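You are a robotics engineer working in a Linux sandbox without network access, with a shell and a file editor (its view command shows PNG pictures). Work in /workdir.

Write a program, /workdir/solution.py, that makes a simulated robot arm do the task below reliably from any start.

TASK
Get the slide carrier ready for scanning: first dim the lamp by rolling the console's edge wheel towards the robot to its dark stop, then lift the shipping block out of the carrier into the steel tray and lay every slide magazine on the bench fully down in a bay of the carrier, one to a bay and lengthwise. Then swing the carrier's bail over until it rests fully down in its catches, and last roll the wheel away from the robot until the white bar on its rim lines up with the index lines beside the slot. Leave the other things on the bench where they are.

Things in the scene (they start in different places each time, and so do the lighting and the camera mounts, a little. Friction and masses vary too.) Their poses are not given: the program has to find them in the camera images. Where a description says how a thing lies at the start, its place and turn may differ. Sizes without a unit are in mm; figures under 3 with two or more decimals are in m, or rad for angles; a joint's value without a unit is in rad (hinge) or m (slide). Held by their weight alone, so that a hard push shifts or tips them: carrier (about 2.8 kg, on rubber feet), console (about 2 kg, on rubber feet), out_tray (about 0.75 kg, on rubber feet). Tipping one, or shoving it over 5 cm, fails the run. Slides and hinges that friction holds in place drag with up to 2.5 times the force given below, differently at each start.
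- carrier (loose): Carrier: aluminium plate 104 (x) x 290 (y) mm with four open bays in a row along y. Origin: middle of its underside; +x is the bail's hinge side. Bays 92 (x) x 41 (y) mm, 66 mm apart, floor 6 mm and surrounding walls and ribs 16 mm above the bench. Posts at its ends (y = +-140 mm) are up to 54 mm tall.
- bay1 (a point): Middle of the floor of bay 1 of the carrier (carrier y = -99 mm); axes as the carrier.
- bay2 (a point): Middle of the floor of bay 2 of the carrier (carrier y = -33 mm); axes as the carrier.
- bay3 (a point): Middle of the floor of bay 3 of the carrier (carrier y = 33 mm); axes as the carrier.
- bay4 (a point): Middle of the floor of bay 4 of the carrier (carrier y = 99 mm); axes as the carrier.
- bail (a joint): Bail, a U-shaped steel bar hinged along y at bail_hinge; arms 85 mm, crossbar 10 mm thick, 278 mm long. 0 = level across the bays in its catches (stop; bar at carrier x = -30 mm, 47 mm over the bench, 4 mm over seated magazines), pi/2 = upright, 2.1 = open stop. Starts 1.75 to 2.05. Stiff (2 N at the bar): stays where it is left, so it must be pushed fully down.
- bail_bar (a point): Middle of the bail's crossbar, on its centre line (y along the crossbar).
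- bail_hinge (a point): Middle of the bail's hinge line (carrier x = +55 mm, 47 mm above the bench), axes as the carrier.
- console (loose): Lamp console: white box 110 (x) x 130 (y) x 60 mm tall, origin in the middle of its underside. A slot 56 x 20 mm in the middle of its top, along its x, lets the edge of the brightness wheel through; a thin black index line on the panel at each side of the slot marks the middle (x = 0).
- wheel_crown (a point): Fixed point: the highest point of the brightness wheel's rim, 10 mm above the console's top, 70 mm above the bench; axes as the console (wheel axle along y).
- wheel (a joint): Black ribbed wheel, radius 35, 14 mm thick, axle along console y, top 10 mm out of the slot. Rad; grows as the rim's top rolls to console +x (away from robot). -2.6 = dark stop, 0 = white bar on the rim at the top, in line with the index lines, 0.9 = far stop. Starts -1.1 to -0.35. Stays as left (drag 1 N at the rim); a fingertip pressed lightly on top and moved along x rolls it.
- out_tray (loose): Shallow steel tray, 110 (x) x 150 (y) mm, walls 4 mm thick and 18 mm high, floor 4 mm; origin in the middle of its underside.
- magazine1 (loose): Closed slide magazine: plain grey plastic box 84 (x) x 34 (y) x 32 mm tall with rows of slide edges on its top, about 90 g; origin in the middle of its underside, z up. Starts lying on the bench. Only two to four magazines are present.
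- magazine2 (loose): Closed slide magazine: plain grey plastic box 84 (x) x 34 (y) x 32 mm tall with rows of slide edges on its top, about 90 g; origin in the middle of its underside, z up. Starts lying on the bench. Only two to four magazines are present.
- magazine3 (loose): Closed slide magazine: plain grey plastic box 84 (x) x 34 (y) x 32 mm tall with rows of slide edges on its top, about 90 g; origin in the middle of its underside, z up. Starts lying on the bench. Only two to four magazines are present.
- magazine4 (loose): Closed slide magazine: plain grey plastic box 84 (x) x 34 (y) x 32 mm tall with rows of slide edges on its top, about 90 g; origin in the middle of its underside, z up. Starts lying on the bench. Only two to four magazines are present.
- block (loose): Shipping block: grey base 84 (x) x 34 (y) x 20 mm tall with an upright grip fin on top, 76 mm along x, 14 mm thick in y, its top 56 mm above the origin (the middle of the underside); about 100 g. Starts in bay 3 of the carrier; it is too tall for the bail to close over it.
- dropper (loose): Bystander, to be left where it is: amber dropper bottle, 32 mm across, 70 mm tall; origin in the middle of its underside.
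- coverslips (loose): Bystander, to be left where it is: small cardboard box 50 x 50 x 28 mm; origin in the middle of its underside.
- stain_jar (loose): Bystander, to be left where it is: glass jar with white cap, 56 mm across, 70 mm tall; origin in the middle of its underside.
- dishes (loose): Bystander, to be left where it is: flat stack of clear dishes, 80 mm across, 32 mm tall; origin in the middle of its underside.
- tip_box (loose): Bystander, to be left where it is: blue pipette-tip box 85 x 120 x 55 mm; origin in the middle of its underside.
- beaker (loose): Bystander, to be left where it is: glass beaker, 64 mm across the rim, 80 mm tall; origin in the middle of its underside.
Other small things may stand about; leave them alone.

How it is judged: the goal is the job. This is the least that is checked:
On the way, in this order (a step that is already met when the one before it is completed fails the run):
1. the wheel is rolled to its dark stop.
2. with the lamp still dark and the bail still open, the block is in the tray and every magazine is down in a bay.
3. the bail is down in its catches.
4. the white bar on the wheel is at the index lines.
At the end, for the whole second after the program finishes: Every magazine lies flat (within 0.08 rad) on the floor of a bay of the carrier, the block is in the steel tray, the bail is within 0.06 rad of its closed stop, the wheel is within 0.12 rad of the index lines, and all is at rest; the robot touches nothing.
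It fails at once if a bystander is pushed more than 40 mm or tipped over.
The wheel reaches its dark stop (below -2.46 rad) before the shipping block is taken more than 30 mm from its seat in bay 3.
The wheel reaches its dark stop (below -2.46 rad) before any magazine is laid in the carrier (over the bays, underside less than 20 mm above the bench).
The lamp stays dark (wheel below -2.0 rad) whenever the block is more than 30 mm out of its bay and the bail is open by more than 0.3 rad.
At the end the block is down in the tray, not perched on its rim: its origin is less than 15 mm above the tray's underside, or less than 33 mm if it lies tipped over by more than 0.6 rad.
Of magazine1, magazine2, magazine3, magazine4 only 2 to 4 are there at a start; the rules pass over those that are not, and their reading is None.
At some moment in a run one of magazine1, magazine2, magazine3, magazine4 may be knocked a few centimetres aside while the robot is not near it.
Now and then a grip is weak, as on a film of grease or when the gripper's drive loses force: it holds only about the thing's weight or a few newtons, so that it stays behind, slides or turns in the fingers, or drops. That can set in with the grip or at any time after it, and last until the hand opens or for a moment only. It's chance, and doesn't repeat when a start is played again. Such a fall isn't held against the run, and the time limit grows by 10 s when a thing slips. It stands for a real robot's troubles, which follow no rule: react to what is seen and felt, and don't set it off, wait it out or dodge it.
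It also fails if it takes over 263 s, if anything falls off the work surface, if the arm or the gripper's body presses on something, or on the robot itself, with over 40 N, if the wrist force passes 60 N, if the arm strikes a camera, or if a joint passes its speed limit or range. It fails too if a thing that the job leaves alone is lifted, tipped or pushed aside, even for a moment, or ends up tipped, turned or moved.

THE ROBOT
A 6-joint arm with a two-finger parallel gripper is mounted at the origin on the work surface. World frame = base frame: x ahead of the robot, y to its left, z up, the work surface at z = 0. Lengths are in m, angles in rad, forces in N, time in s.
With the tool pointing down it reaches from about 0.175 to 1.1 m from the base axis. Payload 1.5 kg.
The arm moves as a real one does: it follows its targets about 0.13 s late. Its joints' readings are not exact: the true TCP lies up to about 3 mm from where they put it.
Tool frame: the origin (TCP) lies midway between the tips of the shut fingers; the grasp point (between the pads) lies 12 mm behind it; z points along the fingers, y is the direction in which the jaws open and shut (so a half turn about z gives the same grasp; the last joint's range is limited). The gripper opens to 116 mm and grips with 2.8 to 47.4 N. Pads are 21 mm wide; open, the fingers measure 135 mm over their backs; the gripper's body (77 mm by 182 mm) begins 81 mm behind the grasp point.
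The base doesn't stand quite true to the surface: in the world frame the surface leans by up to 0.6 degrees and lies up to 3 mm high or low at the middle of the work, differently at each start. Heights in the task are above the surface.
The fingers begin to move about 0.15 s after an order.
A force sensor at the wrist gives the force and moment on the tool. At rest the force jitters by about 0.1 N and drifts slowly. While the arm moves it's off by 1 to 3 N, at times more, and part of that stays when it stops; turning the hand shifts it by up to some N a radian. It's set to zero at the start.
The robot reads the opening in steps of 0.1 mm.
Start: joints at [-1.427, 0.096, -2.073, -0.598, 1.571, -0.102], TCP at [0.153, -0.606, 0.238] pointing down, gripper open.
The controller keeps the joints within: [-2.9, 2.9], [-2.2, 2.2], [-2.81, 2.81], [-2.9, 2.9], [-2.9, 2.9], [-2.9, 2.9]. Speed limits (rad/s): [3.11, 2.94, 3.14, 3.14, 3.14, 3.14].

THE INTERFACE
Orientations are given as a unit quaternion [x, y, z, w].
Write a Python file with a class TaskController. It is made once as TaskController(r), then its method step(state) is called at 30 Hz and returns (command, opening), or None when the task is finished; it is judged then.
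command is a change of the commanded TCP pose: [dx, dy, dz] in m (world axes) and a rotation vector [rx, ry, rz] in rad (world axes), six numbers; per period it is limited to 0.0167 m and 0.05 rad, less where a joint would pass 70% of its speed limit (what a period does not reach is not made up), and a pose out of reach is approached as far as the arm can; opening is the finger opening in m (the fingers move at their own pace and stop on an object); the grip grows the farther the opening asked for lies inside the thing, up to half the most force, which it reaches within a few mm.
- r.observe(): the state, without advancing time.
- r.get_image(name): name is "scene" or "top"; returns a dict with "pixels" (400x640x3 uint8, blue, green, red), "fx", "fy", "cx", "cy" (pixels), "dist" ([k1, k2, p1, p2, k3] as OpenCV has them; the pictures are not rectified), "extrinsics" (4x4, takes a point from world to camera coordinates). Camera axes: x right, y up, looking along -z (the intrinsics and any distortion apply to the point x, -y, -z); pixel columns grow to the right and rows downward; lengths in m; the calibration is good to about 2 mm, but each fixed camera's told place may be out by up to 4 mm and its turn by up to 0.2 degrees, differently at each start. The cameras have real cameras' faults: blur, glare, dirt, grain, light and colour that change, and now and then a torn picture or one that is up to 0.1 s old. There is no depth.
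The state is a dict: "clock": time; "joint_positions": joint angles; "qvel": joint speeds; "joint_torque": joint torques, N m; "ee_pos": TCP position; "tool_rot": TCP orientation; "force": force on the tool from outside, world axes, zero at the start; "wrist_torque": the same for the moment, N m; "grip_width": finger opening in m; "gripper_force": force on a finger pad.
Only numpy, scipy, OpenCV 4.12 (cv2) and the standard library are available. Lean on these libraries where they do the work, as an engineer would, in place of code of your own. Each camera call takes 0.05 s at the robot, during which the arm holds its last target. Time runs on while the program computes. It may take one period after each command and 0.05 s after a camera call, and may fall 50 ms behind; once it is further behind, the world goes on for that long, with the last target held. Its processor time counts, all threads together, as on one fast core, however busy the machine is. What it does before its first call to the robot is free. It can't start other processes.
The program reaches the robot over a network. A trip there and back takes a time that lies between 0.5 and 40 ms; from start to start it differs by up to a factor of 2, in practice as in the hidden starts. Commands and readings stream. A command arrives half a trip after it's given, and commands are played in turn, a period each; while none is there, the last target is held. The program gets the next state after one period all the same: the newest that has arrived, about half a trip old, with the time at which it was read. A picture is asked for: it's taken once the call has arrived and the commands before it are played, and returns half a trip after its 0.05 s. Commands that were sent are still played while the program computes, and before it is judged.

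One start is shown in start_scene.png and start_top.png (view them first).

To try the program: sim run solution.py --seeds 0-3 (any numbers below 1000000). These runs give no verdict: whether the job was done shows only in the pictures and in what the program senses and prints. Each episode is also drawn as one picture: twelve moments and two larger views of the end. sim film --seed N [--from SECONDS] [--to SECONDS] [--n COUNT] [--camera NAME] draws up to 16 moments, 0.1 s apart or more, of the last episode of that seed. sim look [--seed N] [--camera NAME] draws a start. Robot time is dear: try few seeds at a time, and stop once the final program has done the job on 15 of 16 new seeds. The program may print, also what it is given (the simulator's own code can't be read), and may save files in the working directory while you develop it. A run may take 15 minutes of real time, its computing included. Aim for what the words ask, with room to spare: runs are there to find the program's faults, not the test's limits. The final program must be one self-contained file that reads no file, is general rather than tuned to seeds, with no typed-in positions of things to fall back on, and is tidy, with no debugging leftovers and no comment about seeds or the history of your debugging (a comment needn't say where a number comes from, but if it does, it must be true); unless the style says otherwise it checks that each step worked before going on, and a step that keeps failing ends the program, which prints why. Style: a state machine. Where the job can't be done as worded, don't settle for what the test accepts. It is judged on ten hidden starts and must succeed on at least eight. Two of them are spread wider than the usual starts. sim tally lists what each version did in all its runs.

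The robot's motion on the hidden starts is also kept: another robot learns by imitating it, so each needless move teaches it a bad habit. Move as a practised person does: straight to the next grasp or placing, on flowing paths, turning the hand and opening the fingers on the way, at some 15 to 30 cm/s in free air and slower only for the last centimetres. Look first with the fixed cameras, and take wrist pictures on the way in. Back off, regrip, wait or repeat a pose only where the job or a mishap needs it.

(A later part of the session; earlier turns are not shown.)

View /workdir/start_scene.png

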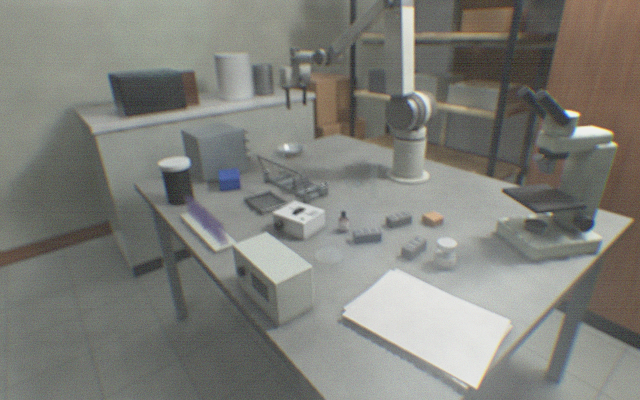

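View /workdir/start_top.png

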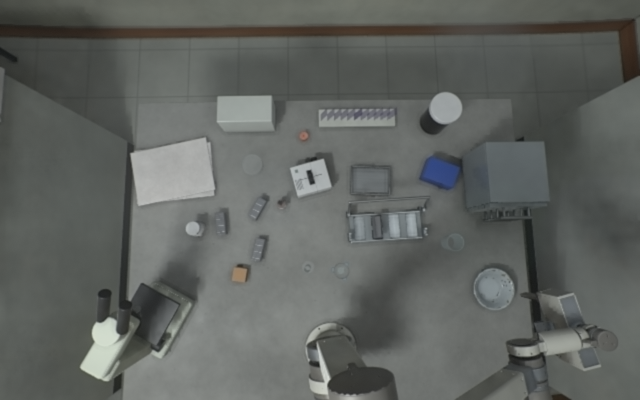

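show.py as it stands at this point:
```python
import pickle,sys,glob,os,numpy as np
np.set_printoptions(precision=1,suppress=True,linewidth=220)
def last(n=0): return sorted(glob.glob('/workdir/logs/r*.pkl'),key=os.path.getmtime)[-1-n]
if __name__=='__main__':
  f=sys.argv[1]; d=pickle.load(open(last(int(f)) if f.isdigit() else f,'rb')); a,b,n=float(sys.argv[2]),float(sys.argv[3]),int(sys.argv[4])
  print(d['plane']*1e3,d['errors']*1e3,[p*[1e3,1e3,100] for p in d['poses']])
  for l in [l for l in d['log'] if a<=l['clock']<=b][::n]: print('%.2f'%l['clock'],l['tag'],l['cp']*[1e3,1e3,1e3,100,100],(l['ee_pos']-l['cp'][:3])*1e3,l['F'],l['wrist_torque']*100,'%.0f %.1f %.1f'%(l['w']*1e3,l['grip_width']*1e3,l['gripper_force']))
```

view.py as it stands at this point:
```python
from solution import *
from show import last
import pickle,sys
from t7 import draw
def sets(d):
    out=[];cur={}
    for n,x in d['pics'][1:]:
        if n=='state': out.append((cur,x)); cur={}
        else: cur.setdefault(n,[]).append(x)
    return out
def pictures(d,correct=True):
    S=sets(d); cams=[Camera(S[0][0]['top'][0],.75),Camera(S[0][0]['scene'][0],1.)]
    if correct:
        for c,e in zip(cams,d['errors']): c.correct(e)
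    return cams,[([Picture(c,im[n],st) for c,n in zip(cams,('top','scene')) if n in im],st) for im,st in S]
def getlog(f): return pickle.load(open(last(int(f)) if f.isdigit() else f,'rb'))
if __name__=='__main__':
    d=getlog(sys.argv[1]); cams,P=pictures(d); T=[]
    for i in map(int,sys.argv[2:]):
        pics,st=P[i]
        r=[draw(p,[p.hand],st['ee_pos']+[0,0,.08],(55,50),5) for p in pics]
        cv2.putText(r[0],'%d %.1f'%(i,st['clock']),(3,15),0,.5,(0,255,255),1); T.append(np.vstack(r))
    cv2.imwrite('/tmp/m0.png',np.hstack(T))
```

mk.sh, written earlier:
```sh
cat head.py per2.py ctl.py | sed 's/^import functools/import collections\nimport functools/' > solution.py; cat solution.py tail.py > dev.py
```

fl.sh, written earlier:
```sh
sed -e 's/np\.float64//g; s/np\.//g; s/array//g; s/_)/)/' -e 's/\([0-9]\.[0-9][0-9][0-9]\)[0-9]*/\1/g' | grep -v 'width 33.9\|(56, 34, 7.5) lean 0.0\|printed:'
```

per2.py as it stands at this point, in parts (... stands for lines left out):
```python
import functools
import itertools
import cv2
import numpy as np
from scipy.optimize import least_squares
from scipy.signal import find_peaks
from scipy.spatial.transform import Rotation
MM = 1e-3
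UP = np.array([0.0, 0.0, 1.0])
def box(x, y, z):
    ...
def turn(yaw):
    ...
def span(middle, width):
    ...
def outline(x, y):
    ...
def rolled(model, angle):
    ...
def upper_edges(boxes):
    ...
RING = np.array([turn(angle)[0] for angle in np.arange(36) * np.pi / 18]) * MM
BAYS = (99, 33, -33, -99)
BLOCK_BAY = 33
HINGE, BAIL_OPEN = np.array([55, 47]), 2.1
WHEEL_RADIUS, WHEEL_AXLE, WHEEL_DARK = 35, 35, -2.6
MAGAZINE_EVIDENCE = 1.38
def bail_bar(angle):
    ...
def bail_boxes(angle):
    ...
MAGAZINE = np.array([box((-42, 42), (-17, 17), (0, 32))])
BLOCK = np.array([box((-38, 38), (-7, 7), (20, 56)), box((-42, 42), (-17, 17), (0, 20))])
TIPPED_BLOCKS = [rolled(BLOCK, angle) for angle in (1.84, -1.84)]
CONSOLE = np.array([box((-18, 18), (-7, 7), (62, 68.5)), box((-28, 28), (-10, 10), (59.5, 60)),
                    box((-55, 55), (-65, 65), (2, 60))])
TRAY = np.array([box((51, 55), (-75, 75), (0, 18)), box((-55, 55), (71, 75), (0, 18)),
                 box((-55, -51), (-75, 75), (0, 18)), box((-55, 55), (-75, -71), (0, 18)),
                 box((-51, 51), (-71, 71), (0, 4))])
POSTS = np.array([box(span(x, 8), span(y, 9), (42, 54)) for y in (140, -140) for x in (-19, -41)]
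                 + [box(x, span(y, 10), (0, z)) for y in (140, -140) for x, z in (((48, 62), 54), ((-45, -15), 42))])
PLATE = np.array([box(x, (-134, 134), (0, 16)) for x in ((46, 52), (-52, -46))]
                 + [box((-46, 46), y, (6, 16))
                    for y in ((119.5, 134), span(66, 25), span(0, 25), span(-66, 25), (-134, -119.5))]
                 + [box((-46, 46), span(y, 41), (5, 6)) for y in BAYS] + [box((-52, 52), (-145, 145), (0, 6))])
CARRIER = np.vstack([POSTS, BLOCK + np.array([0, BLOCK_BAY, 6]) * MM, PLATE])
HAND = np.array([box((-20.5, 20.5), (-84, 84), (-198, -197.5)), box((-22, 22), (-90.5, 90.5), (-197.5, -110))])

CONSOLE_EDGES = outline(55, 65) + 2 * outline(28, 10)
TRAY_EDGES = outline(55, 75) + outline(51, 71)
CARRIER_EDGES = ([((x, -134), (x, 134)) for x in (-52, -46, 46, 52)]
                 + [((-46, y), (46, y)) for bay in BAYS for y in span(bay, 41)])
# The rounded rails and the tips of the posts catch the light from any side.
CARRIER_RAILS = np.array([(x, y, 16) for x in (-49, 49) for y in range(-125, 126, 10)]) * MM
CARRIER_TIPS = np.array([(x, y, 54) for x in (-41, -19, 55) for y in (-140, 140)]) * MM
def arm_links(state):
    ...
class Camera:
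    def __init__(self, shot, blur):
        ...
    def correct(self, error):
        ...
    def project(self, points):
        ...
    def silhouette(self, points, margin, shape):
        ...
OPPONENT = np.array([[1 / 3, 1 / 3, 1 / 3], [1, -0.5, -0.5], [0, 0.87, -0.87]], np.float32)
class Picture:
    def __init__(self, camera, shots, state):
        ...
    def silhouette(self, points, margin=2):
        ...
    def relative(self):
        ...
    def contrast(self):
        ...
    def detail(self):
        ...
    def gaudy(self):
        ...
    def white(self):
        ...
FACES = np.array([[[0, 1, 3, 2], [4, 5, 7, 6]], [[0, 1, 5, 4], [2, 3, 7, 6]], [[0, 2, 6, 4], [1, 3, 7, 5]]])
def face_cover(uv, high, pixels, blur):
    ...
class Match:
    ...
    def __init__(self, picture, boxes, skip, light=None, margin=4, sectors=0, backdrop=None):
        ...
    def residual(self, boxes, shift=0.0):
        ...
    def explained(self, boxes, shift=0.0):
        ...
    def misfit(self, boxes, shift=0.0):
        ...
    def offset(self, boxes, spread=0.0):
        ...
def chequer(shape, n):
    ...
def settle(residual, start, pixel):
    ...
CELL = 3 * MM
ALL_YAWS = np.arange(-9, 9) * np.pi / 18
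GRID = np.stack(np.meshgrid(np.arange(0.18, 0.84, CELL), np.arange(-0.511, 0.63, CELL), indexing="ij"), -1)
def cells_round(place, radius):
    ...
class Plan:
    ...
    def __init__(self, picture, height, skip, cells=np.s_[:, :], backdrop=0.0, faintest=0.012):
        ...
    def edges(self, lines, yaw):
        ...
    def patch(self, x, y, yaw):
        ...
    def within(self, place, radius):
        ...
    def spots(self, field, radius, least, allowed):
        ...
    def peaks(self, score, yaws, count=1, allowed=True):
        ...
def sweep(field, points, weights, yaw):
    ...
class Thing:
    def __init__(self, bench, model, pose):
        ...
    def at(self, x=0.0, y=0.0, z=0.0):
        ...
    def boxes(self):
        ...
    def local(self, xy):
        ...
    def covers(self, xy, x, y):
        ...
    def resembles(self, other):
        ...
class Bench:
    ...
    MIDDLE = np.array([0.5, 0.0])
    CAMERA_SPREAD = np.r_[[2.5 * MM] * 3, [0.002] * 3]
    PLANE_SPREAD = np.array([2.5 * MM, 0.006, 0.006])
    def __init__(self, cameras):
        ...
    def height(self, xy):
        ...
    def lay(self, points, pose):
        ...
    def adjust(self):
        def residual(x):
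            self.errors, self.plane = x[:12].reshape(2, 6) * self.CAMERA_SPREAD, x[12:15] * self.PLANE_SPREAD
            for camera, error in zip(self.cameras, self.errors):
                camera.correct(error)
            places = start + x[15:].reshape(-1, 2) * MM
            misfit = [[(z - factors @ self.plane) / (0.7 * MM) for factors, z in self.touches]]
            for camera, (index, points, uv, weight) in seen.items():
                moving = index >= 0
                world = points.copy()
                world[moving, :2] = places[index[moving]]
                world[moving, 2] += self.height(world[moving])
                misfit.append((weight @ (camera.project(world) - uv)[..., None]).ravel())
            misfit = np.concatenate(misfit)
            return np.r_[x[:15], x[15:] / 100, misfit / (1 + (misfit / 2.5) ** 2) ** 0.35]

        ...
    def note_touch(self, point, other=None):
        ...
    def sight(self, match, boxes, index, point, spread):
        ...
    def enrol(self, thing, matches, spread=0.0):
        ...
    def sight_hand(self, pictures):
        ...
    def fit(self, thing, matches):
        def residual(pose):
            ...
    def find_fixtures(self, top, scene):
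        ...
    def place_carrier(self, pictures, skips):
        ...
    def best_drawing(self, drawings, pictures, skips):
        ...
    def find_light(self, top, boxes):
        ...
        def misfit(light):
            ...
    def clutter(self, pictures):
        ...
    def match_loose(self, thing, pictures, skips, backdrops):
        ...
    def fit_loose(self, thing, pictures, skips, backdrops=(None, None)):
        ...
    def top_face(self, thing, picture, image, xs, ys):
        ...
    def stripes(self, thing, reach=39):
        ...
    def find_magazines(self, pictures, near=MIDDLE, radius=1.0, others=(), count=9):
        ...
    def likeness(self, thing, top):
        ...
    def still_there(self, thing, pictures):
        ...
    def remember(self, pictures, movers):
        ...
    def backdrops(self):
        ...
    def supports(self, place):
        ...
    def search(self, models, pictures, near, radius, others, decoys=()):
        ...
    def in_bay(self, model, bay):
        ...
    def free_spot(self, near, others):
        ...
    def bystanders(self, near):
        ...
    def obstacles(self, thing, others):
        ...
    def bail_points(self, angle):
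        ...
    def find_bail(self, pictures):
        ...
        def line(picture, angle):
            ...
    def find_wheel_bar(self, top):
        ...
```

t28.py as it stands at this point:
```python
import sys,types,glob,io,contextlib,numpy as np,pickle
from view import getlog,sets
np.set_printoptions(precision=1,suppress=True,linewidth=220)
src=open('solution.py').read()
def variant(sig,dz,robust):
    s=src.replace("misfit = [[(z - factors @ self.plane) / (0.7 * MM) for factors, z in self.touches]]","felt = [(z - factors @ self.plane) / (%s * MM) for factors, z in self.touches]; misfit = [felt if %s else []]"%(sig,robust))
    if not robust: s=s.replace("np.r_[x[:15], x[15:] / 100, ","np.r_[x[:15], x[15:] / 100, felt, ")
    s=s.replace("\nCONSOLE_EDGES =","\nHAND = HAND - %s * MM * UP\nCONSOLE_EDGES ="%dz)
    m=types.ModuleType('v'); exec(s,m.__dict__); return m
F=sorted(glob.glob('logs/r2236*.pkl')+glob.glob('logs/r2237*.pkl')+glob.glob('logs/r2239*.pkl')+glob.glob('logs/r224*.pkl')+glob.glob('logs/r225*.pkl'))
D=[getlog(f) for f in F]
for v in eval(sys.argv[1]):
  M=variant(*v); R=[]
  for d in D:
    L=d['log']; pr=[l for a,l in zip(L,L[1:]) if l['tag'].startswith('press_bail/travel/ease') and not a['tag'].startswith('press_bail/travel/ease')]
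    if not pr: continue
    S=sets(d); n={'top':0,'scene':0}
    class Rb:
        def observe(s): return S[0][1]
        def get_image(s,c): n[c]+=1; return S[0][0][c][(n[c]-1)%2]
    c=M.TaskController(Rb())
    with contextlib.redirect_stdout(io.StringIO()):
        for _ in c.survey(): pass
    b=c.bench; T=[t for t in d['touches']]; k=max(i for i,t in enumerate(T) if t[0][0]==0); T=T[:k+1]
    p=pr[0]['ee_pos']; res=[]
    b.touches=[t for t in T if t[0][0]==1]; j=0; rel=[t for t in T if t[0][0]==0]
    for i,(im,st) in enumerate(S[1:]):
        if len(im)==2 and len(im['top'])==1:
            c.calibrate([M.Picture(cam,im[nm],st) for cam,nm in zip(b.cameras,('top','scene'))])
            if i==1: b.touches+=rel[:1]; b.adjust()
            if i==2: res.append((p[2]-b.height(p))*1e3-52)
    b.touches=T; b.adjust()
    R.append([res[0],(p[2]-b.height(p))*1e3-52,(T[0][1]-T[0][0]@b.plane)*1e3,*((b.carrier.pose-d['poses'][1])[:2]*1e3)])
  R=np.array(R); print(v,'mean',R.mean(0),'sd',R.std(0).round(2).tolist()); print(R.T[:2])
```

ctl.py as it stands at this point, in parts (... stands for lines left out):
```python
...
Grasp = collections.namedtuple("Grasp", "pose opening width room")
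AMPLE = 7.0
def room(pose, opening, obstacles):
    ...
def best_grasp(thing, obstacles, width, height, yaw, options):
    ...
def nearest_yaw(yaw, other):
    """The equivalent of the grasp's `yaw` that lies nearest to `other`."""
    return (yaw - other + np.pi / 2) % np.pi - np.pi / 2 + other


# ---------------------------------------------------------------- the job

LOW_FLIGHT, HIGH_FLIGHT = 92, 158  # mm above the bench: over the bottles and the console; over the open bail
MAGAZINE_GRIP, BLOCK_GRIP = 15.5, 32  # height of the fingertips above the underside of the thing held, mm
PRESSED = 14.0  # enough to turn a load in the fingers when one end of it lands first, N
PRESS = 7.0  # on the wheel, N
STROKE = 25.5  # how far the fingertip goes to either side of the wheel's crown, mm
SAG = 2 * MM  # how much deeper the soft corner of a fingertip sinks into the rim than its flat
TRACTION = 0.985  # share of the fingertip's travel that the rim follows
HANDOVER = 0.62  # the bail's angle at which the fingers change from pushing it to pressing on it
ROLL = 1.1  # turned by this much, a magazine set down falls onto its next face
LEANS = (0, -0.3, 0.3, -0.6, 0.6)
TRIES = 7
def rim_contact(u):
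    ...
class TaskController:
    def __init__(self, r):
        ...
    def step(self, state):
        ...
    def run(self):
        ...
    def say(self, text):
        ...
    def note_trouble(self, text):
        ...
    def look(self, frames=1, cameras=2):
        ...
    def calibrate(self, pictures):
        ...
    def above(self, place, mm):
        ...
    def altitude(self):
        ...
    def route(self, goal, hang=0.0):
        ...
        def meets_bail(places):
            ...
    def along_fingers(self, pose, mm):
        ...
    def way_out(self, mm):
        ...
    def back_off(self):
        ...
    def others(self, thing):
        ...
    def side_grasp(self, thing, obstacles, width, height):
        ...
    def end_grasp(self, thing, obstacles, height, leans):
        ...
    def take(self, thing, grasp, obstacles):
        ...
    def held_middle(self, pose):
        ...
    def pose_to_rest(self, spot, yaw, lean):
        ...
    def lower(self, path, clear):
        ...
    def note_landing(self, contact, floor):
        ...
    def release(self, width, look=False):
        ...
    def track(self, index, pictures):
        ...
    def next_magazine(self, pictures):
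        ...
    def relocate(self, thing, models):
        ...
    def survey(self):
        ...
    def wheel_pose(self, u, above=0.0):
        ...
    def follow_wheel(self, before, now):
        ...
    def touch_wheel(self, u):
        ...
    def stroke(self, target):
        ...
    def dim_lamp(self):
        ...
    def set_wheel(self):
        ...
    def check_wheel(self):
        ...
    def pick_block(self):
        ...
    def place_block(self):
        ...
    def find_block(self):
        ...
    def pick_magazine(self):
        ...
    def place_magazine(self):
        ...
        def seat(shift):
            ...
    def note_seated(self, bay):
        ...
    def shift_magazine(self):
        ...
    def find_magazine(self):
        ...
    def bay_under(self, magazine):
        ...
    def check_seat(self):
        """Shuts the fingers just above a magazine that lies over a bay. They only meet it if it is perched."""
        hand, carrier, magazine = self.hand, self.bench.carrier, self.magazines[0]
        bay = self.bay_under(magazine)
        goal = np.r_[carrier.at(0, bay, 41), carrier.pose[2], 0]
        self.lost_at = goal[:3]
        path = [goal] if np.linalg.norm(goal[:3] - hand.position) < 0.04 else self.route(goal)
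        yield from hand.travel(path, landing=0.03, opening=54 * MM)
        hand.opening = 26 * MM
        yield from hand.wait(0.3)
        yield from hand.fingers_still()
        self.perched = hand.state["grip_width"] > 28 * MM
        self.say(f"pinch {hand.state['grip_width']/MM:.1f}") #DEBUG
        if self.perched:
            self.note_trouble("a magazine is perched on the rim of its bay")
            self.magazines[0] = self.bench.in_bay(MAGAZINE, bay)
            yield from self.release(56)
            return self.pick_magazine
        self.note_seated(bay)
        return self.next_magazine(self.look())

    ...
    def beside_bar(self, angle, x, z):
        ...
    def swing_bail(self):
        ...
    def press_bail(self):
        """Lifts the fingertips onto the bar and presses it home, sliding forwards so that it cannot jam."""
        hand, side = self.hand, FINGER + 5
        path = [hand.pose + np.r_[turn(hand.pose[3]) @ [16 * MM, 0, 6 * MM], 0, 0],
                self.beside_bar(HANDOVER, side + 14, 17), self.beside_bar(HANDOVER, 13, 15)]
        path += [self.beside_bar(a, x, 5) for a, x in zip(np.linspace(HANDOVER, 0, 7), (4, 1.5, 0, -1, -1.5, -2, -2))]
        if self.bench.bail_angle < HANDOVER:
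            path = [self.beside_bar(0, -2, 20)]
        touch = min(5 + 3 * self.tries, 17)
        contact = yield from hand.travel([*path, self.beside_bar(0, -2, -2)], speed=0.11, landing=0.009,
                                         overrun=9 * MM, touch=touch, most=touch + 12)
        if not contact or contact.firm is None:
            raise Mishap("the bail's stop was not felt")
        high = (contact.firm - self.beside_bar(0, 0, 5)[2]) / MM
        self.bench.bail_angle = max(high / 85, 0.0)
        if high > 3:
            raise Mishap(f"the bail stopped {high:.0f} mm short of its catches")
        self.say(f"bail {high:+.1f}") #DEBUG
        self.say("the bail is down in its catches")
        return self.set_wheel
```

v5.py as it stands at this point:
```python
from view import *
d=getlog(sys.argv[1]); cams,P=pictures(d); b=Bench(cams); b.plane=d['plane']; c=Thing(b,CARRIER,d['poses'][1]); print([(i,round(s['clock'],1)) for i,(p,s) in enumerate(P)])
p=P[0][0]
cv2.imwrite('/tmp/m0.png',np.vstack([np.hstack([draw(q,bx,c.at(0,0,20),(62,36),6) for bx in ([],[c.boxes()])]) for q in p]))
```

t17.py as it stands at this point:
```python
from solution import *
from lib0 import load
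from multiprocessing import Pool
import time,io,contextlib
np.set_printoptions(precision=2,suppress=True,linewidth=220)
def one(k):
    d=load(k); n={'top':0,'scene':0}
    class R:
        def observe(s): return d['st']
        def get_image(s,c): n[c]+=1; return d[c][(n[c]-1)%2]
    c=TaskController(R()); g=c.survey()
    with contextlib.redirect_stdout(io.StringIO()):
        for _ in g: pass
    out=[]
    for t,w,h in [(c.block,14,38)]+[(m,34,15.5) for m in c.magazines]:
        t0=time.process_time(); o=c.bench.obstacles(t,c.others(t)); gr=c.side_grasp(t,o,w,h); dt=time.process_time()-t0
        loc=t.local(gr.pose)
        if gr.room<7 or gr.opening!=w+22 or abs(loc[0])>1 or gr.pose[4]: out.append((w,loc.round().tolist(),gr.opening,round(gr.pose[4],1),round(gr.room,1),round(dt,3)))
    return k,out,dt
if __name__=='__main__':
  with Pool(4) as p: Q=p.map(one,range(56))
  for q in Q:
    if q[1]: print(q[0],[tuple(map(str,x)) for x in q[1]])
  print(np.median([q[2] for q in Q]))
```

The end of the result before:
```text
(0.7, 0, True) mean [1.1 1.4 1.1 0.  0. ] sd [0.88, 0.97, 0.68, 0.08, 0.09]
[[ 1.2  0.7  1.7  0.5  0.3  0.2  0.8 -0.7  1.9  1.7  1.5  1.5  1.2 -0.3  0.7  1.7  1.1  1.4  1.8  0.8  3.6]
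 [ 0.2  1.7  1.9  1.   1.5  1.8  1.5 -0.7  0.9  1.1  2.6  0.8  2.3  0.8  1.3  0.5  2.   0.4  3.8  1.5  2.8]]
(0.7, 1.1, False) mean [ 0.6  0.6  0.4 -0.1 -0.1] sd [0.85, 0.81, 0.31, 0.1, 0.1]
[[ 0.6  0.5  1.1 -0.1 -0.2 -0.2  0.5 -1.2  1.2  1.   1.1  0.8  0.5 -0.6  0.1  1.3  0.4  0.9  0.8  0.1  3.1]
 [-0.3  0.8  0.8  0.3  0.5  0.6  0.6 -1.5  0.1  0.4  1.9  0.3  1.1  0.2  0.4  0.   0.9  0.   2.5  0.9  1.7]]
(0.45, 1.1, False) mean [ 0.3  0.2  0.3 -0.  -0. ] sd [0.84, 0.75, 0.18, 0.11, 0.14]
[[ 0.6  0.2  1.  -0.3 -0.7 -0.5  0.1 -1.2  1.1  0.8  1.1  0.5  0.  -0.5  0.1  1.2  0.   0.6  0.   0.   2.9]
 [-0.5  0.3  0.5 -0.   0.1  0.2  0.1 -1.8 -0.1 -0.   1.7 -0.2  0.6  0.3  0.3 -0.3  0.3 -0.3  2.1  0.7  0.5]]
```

```bash
cd /workdir && python3 - <<'E'
def rep(a,b,n=1):
    global s
    assert s.count(a)>=1,a
    s=s.replace(a,b) if n==0 else s.replace(a,b,n)
s=open('per2.py').read()
rep("            misfit = [[(z - factors @ self.plane) / (0.7 * MM) for factors, z in self.touches]]\n","            felt = [(z - factors @ self.plane) / (0.5 * MM) for factors, z in self.touches]\n            misfit = [[]]\n")
rep("np.r_[x[:15], x[15:] / 100, ","np.r_[x[:15], x[15:] / 100, felt, ")
rep("(-198, -197.5)), box((-22, 22), (-90.5, 90.5), (-197.5, -110))","(-199, -198.5)), box((-22, 22), (-90.5, 90.5), (-198.5, -111))")
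open('per2.py','w').write(s)
s=open('ctl.py').read()
rep("MAGAZINE_GRIP, BLOCK_GRIP = 15.5, 32","MAGAZINE_GRIP, BLOCK_GRIP = 14.8, 31")
rep("carrier.at(0, bay, 41)","carrier.at(0, bay, 41.2)")
rep("        if high > 3:\n","        if high > (3 if self.tries == 1 else 4):  # a firmer press that ends no lower has met the stop\n")
open('ctl.py','w').write(s)
E
sh mk.sh; cp dev.py f1.py; cat >> f1.py <<'E'
_D=TaskController
class TaskController(_D):
    def pick_magazine(self):
        if not getattr(self,'did',0):
            self.did=1; self.magazines[0].upright=False
        return (yield from super().pick_magazine())
E
sim run f1.py --seeds 136-137 | sh fl.sh
```

```text
seed 136: ran (83.98 s, 1.42 s of it while the program computed)
  peaks (forces smoothed over 0.04 s; joint_speed as a share of its limit): {'wrist_N': 26.53, 'joint_speed': 0.68}
       0.2 s  found 3 magazines; the bail stands at 1.93 rad
      10.1 s  the wheel met its dark stop after 2.03 rad
      18.4 s  landed Contact(first=(-0.021), lever=([-0.000, -0.003,  0.        ]), firm=(-0.021), sideways=False) False
      18.4 s  the block is in the tray
      18.8 s  grasp [0. 0.] (102, 84, 9.0) lean -0.55
      22.7 s  width 84.0
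      22.7 s  a magazine has to be rolled over
      28.2 s  magazine found [108. 623.] 0.0 -0.01 of 0.43
      28.2 s  grasp [0. 0.] (102, 84, 9.0) lean -0.55
      32.0 s  width 84.0
      32.0 s  a magazine has to be rolled over
      37.5 s  magazine found [108. 623.] 0.0 -0.01 of 0.43
      37.5 s  grasp [0. 0.] (102, 84, 9.0) lean -0.55
      41.2 s  width 83.8
      41.2 s  a magazine has to be rolled over
      46.5 s  a magazine has moved by 71 mm
      46.5 s  magazine found [109. 623.] 0.0 -0.01 of 0.43
      46.5 s  grasp [0. 0.] (102, 84, 9.0) lean -0.55
      50.4 s  width 83.8
      50.4 s  a magazine has to be rolled over
      55.7 s  magazine found [109. 623.] 0.0 -0.00 of 0.43
      55.7 s  grasp [0. 0.] (102, 84, 9.0) lean -0.55
      59.4 s  width 84.0
      59.4 s  a magazine has to be rolled over
      64.6 s  magazine found [109. 623.] 0.0 0.00 of 0.43
      64.6 s  grasp [0. 0.] (102, 84, 9.0) lean -0.55
      68.3 s  width 83.8
      68.3 s  a magazine has to be rolled over
      73.5 s  magazine found [110. 622.] 0.0 0.01 of 0.43
      73.5 s  grasp [0. 0.] (102, 84, 9.0) lean -0.55
      77.2 s  width 84.0
      77.2 s  a magazine has to be rolled over
      82.3 s  magazine found [110. 622.] 0.0 0.02 of 0.43
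      82.3 s  giving up after 7 tries of pick_magazine; the last trouble: a magazine has to be rolled over
    logs/r225232_28595.pkl
seed 137: stopped at 39.03 s: the arm or the gripper's body pressed on something with over 40 N (arm forearm on graduated_cylinder_near3_c4) (39.03 s, 1.31 s of it while the program computed)
  peaks (forces smoothed over 0.04 s; joint_speed as a share of its limit): {'wrist_N': 29.87, 'joint_speed': 0.7}
       0.2 s  found 2 magazines; the bail stands at 1.87 rad
       9.5 s  the wheel met its dark stop after 2.30 rad
      17.7 s  landed Contact(first=(0.049), lever=([ 0.011, -0.029,  0.        ]), firm=(-0.645), sideways=False) True
      17.7 s  the block is in the tray
      18.1 s  grasp [0. 0.] (102, 84, 9.0) lean -0.55
      22.5 s  width 84.0
      22.5 s  a magazine has to be rolled over
      27.9 s  magazine found [151. 598.] 0.0 0.00 of 0.37
      27.9 s  grasp [0. 0.] (102, 84, 9.0) lean -0.55
      31.8 s  width 84.0
      31.8 s  a magazine has to be rolled over
      37.2 s  magazine found [148. 594.] 0.0 0.01 of 0.37
      37.2 s  grasp [0. 0.] (102, 84, 9.0) lean -0.55
seed 136 drawn, picture: /workdir/pics/film_105_136.png
seed 137 drawn, picture: /workdir/pics/film_105_137.png
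2 run
```

```bash
cd /workdir && sim film --seed 136 --from 31.5 --to 37.5 --n 12 --camera scene; sim film --seed 137 --from 37.2 --to 39.1 --n 8 --camera scene; export OMP_NUM_THREADS=1; python3 show.py logs/r225232_28595.pkl 33.2 36.4 4 | cut -c 1-170
```

View /workdir/pics/film_105_137.png

```text
picture: /workdir/pics/part_2_136.png
picture: /workdir/pics/part_3_137.png
[-1.7 -1.   0.2] [[-1.1 -0.9 -0.9  2.  -0.5 -0.7]
 [ 0.1  3.  -0.3 -1.4 -2.3 -1.1]] [array([627.7, 116.7, -20.8]), array([ 378.6, -292.3,   -3. ]), array([564.4, -87.3,   2.4]), array([342.5, 278.2,  34.4]), array([495.3
33.22 shift_magazine/lower/travel [495.  312.1  96.8 101.8  50. ] [ -6.1 -11.4  19.7] [-0.6 -0.4 -0.1] [ 22.1 -12.5  -1.9] 68 84.0 23.7
33.35 shift_magazine/lower/travel [496.1 314.   70.8 101.8  55. ] [ 0.4 -2.  33.7] [0.3 1.4 0.1] [ 39.1 -22.2  -1. ] 68 84.0 23.7
33.48 shift_magazine/lower/travel [496.1 314.   54.5 101.8  55. ] [ 4.8  4.1 24.2] [ 1.7  2.  -0.9] [ 54.1 -39.1   2.1] 68 84.0 23.7
33.62 shift_magazine/lower/travel [496.1 314.   44.3 101.8  55. ] [ 2.4  2.  15.5] [0.3 0.3 0.2] [ 45.2 -29.   -0.9] 68 84.0 23.7
33.75 shift_magazine/lower/travel [496.1 314.   37.3 101.8  55. ] [ 2.3  1.7 11.6] [ 0.3  0.1 -0.2] [ 44.  -26.4  -1.9] 68 84.0 23.7
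33.88 shift_magazine/lower/travel [496.1 314.   32.4 101.8  55. ] [1.1 1.  7.7] [ 0.  -0.1 -0.3] [ 45.3 -28.2  -1.8] 68 84.0 23.7
34.02 shift_magazine/lower/travel [496.1 314.   28.7 101.8  55. ] [0.8 0.7 5.1] [-0.2 -0.   0.2] [ 43.5 -28.2   1.1] 68 84.0 23.7
34.15 shift_magazine/lower/travel [496.1 314.   26.  101.8  55. ] [0.6 0.6 3.5] [0.1 0.1 0. ] [ 45.1 -26.7  -0.5] 68 84.0 23.7
34.28 shift_magazine/lower/travel [496.1 314.   23.8 101.8  55. ] [0.5 0.6 2.6] [-0.1 -0.2  0.2] [ 45.3 -26.9  -1.1] 68 84.0 23.7
34.42 shift_magazine/lower/travel [496.1 314.   21.8 101.8  55. ] [0.4 0.5 2.2] [0.  0.1 0.1] [ 44.4 -27.7   0.5] 68 84.0 23.7
34.55 shift_magazine/lower/travel [496.1 314.   19.8 101.8  55. ] [0.4 0.5 2.1] [-0.2  0.2 -0. ] [ 43.  -26.8   0.8] 68 84.0 23.7
34.68 shift_magazine/lower/travel [496.1 314.   17.8 101.8  55. ] [0.4 0.5 2.1] [-0.2 -0.  -0. ] [ 43.2 -26.4  -0.6] 68 84.0 23.7
34.82 shift_magazine/lower/travel [496.1 314.   15.8 101.8  55. ] [0.3 0.4 2. ] [-0.1  0.1 -0.1] [ 43.6 -26.8  -1.4] 68 84.0 23.7
34.95 shift_magazine/release/wait [496.1 314.   17.4 101.8  55. ] [0.5 0.6 0. ] [-6.9  1.4 24.6] [-176.3  248.7  -78.6] 100 83.8 23.7
35.08 shift_magazine/release/wait [496.1 314.   17.4 101.8  55. ] [ 0.5  0.5 -0. ] [-6.9  1.4 24.6] [-177.   249.1  -78.4] 100 83.8 23.7
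35.22 shift_magazine/release/fingers_still [496.1 314.   17.4 101.8  55. ] [ 0.4  0.4 -0.4] [0.4 0.1 1.7] [ 33.1 -22.7   0.6] 100 94.0 0.0
35.35 find_magazine/relocate/travel [496.1 314.   18.2 101.8  55. ] [ 0.3  0.4 -1.1] [ 0.1 -0.   1.3] [ 34.9 -20.8  -0.6] 100 99.5 0.0
35.48 find_magazine/relocate/travel [497.  315.3  29.1 101.8  55. ] [ -0.5  -0.9 -12.1] [-0.1 -0.1  0.7] [ 34.6 -21.1  -0.6] 100 99.9 0.0
35.62 find_magazine/relocate/travel [503.3 325.5  51.6 101.8  55. ] [ -8.9 -12.4 -30.7] [ 0.1 -0.3  0.3] [ 36.3 -21.4  -1. ] 100 99.9 0.0
35.75 find_magazine/relocate/travel [509.9 333.1  74.  101.8  54. ] [-12.6 -16.9 -34.5] [-0.5 -0.5  0.2] [ 32.4 -18.8  -2. ] 100 99.9 0.0
35.88 find_magazine/relocate/travel [511.9 321.   90.3 101.8  51.3] [ -3.5   6.4 -25.3] [1.  0.3 0.1] [ 35.5 -24.4   0.2] 100 99.9 0.0
36.02 find_magazine/relocate/travel [509.8 289.5 101.3 101.8  44.5] [  3.6  36.9 -14.3] [ 0.3  1.1 -0.3] [ 42.3 -17.   -2.7] 100 99.9 0.0
36.15 find_magazine/relocate/travel [505.9 253.1 108.4 101.8  34.4] [ 8.4 49.  -7. ] [ 1.  -0.   1.3] [ 33.9 -19.8   1.1] 100 99.9 0.0
36.28 find_magazine/relocate/travel [502.1 216.7 115.5 101.8  23.3] [ 6.8 48.  -7.1] [-0.6 -0.1 -0.5] [ 22.4 -14.5  -0.2] 100 99.9 0.0
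```

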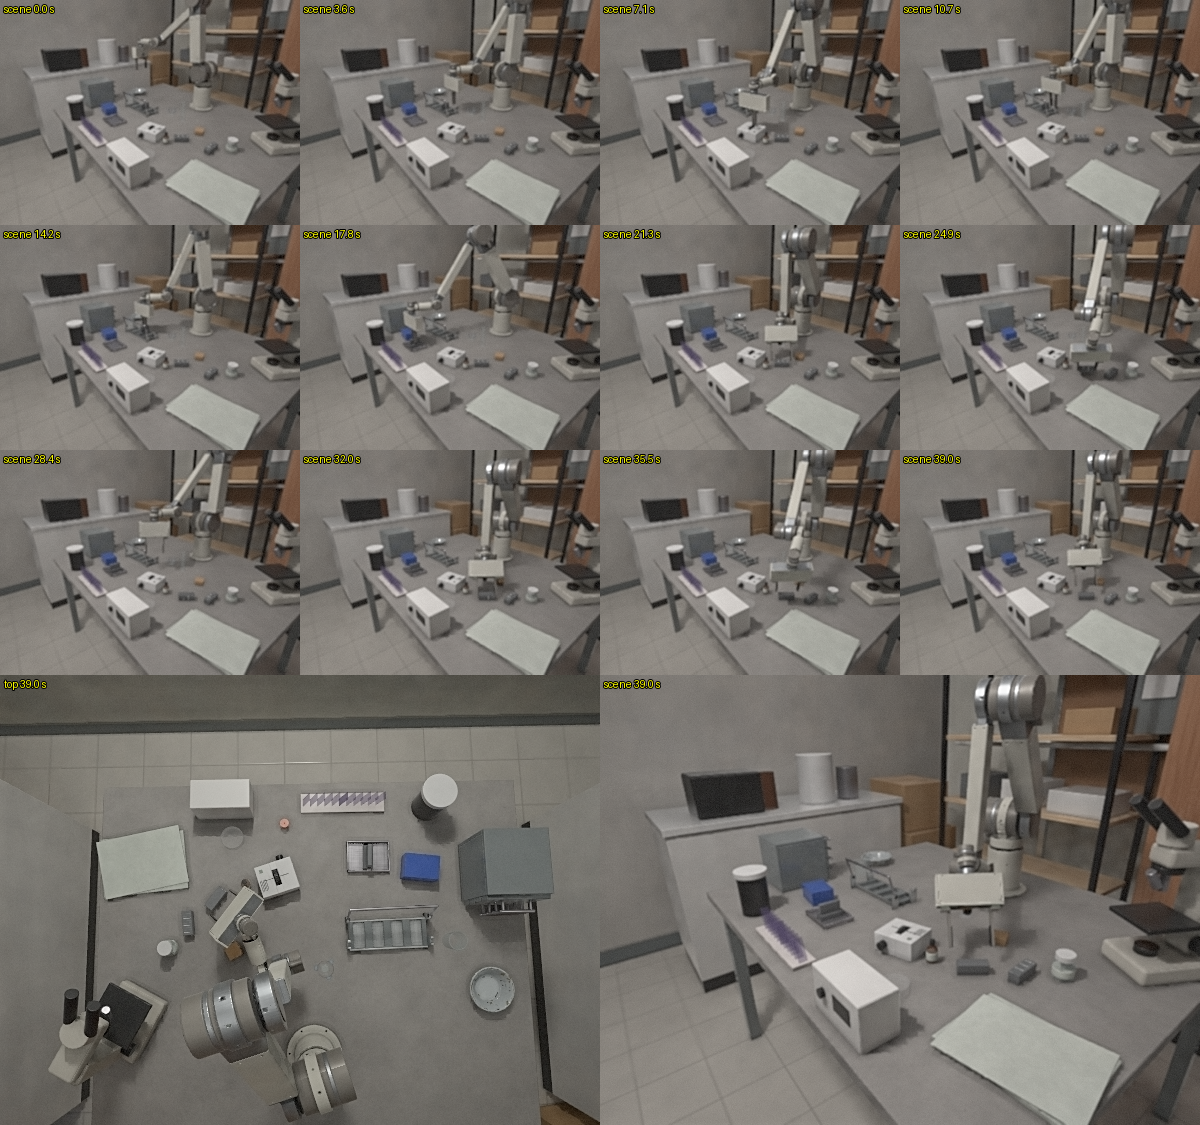

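```bash
cd /workdir && export OMP_NUM_THREADS=1 OPENBLAS_NUM_THREADS=1; cat > t29.py <<'E'
from view import *
np.set_printoptions(precision=3,suppress=True,linewidth=220)
d=getlog('logs/r225232_28595.pkl')
for t in (21,22.6,25.3,34.9,31.9):
    l=min(d['log'],key=lambda l:abs(l['clock']-t)); k=arm_links(l); print(t,l['cp'],'q',np.array(l['joint_positions']),'knuckle',k[2][0],k[2][1],'wrist',k[3][1])
T=[]
for f in ('logs/r223702_10560.pkl','logs/r225015_17950.pkl','logs/r225232_28595.pkl','logs/r224037_27181.pkl'):
    d=getlog(f); cams,P=pictures(d); 
    bx=np.array([box((280,300),(70,90),(0,h)) for h in (100,150,200)])
    T.append(np.vstack([draw(p,[bx],np.array([.29,.03,.08]),(45,45),4) for p in P[0][0]]))
cv2.imwrite('/tmp/m0.png',np.hstack(T))
E
python3 t29.py; sed -i 's/(c.block,14,38)/(c.block,14,31)/' t17.py; python3 t17.py
```

View /tmp/m0.png

View /workdir/pics/part_2_136.png

```text
21 [ 0.489  0.247  0.033  1.025 -0.55 ] q [ 0.166  0.6   -2.515 -1.923  1.979 -0.779] knuckle [0.28  0.027 0.184] [0.268 0.096 0.184] wrist [0.42  0.135 0.246]
22.6 [ 0.496  0.259  0.01   1.025 -0.55 ] q [ 0.195  0.711 -2.456 -1.989  1.968 -0.749] knuckle [0.294 0.038 0.152] [0.281 0.107 0.152] wrist [0.431 0.15  0.216]
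25.3 [0.496 0.314 0.02  1.025 0.55 ] q [ 0.552  0.535 -1.929 -0.401  1.333 -0.413] knuckle [0.479 0.272 0.309] [0.442 0.331 0.309] wrist [0.561 0.421 0.229]
34.9 [0.496 0.314 0.019 1.018 0.55 ] q [ 0.551  0.543 -1.932 -0.413  1.337 -0.409] knuckle [0.479 0.271 0.304] [0.442 0.33  0.304] wrist [0.562 0.42  0.225]
31.9 [ 0.505  0.328  0.01   1.018 -0.55 ] q [ 0.332  0.742 -2.37  -1.99   1.912 -0.607] knuckle [0.322 0.09  0.142] [0.3   0.156 0.142] wrist [0.439 0.219 0.215]
2 [('34', '[0.0, 3.0]', '56', '-0.1', '7.5', '0.004')]
8 [('34', '[-13.0, 3.0]', '56', '0.0', '7.5', '0.005')]
11 [('34', '[-26.0, 3.0]', '56', '0.0', '7.5', '0.005')]
15 [('34', '[-13.0, 4.0]', '56', '0.0', '7.3', '0.005')]
23 [('34', '[-0.0, 3.0]', '56', '-0.2', '7.5', '0.004')]
35 [('34', '[13.0, 4.0]', '56', '0.0', '6.6', '0.004')]
48 [('34', '[-13.0, 4.0]', '56', '0.0', '7.5', '0.004')]
49 [('34', '[-26.0, 3.0]', '56', '-0.1', '7.5', '0.005')]
50 [('34', '[0.0, 3.0]', '56', '-0.5', '7.5', '0.007')]
0.004133991999999864
```

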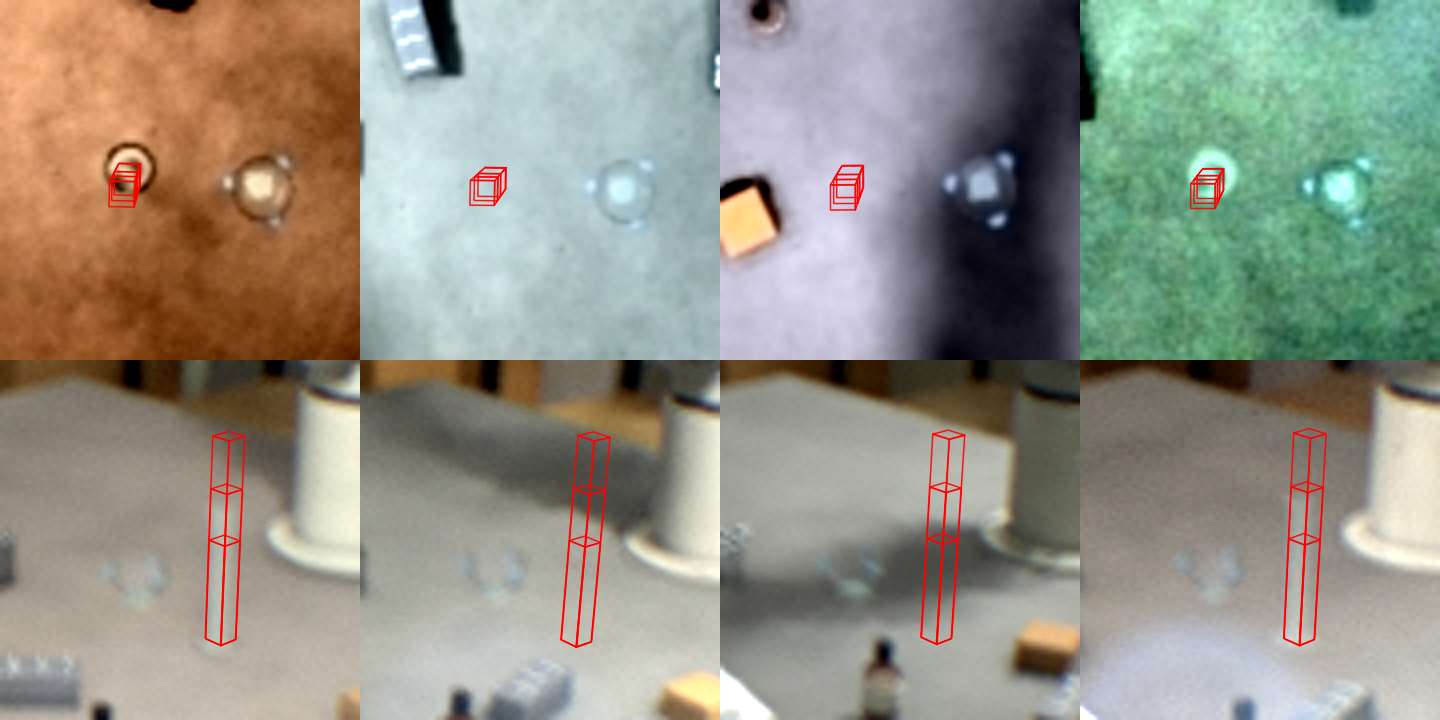

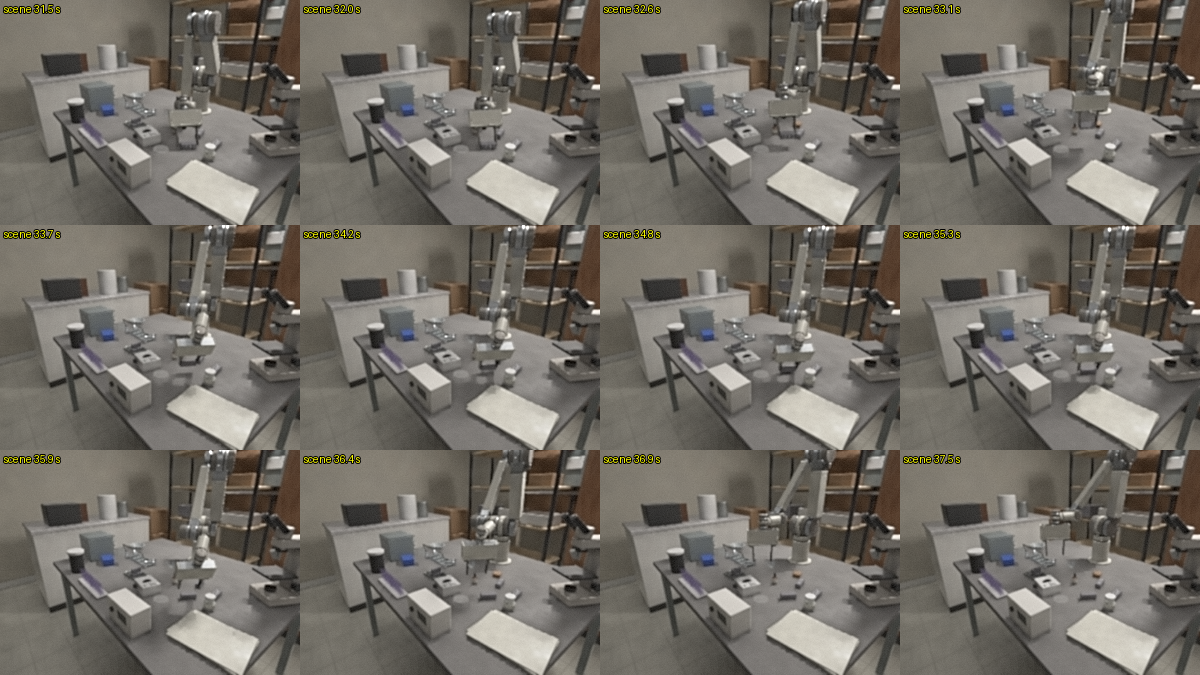

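```bash
cd /workdir && export OMP_NUM_THREADS=1 OPENBLAS_NUM_THREADS=1; cat > t30.py <<'E'
from view import *
d=getlog('logs/r225232_28595.pkl'); cams,P=pictures(d); print([(i,round(s['clock'],1)) for i,(p,s) in enumerate(P)])
T=[np.vstack([draw(p,[],np.array([.496,.29,.02]),(22,26),5) for p in P[i][0]]) for i in (0,4,5,6,8,10,12)]
cv2.imwrite('/tmp/m0.png',np.hstack(T))
E
python3 t30.py;  python3 show.py logs/r225232_28595.pkl 31.9 33.3 2 | cut -c 1-170
```

View /tmp/m0.png

```text
[(0, 0.2), (1, 14.6), (2, 18.6), (3, 22.6), (4, 28.4), (5, 31.9), (6, 37.7), (7, 41.1), (8, 46.7), (9, 50.3), (10, 55.9), (11, 59.3), (12, 64.8), (13, 68.2), (14, 73.7), (15, 77.1), (16, 82.5)]
[-1.7 -1.   0.2] [[-1.1 -0.9 -0.9  2.  -0.5 -0.7]
 [ 0.1  3.  -0.3 -1.4 -2.3 -1.1]] [array([627.7, 116.7, -20.8]), array([ 378.6, -292.3,   -3. ]), array([564.4, -87.3,   2.4]), array([342.5, 278.2,  34.4]), array([495.3
31.98 pick_magazine/pick_magazine/take/fingers_still [505.2 327.6  10.4 101.8 -55. ] [ 0.4 -0.1 -0.1] [-0.1 -0.1 -0.1] [-30.8  20.9   0.2] 68 86.7 0.0
32.05 shift_magazine/lower/travel [505.2 327.6  11.2 101.8 -55. ] [ 0.4 -0.1 -0.9] [ 0.1 -0.2 -0. ] [-31.7  19.3  -3.4] 68 84.0 23.7
32.12 shift_magazine/lower/travel [505.2 327.5  14.9 101.8 -55. ] [ 0.4 -0.  -4.6] [ 0.2 -0.2  0.2] [-31.3  17.   -3.4] 68 84.0 23.7
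32.18 shift_magazine/lower/travel [504.4 326.3  22.1 101.8 -55. ] [  1.2   1.2 -11.7] [ 0.1  0.2 -0.9] [-34.3  22.1  -3.6] 68 84.0 23.7
32.25 shift_magazine/lower/travel [502.  322.4  32.  101.8 -55. ] [  4.4   5.4 -19.6] [-0.8  0.  -2. ] [-43.3  31.    0.5] 68 84.0 23.7
32.32 shift_magazine/lower/travel [498.1 316.1  44.4 101.8 -55. ] [  8.8  11.8 -26.6] [ 0.2  0.5 -2.6] [-43.5  23.7  -2.5] 68 84.0 23.7
32.38 shift_magazine/lower/travel [493.9 309.2  57.6 101.8 -52. ] [ 11.4  17.4 -30.6] [ 0.5  0.  -2.5] [-41.4  24.5  -1.7] 68 84.0 23.7
32.45 shift_magazine/lower/travel [490.6 303.8  67.9 101.8 -44.3] [ 11.1  18.5 -29.6] [ 0.1 -0.3 -1.2] [-41.6  24.4  -0.3] 68 84.0 23.7
32.52 shift_magazine/lower/travel [488.1 299.8  75.7 101.8 -36. ] [  8.3  14.9 -28.2] [ 0.5 -1.  -1.5] [-46.3  28.7   0.2] 68 84.0 23.7
32.58 shift_magazine/lower/travel [485.9 296.3  82.3 101.8 -27.7] [  6.3   9.7 -26. ] [-0.5 -0.7 -1.1] [-46.4  30.   -1.1] 68 84.0 23.7
32.65 shift_magazine/lower/travel [484.1 293.4  88.4 101.8 -19.4] [  5.6   6.7 -21.6] [-0.3  0.7  0.1] [-32.5  22.5   0.2] 68 84.0 23.7
32.72 shift_magazine/lower/travel [482.5 290.9  94.4 101.8 -11.1] [  3.5   5.  -18.9] [-0.3 -0.3  0.1] [-25.1  19.7   0.5] 68 84.0 23.7
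32.78 shift_magazine/lower/travel [481.3 288.9 100.5 101.8  -2.8] [  2.2   4.  -17.6] [ 0.2 -0.2  0.4] [-17.9  13.   -1.1] 68 84.0 23.7
32.85 shift_magazine/lower/travel [480.7 288.  106.8 101.8   5.5] [  1.4   2.7 -17.2] [ 0.4  0.1 -0.3] [-12.4   8.6   1.6] 68 84.0 23.7
32.92 shift_magazine/lower/travel [481.6 289.6 112.6 101.8  13.3] [ -0.7  -0.8 -16.7] [-0.3 -0.4 -0.5] [-6.3  4.8 -0.9] 68 84.0 23.7
32.98 shift_magazine/lower/travel [484.5 294.4 115.1 101.8  21.1] [ -4.5  -6.8 -13.3] [-0.2 -0.5  0.2] [-2.1  1.4 -1.4] 68 84.0 23.7
33.05 shift_magazine/lower/travel [488.1 300.5 114.7 101.8  29.4] [ -7.6 -12.   -6.8] [-0.1 -0.5  0.6] [ 4.8 -3.4  0. ] 68 84.0 23.7
33.12 shift_magazine/lower/travel [491.6 306.3 110.6 101.8  37.7] [ -8.7 -14.5   2.9] [ 0.2 -0.9  0.1] [ 9.4 -3.8 -0.9] 68 84.0 23.7
33.18 shift_magazine/lower/travel [494.1 310.6 102.5 101.8  46. ] [ -7.4 -13.1  14.1] [-0.3 -0.6  0.2] [ 16.9 -10.3   0.5] 68 84.0 23.7
33.25 shift_magazine/lower/travel [495.7 313.2  90.1 101.8  53.2] [-4.5 -9.3 25.2] [-0.1  0.1  0.4] [ 28.8 -16.1  -0.8] 68 84.0 23.7
```

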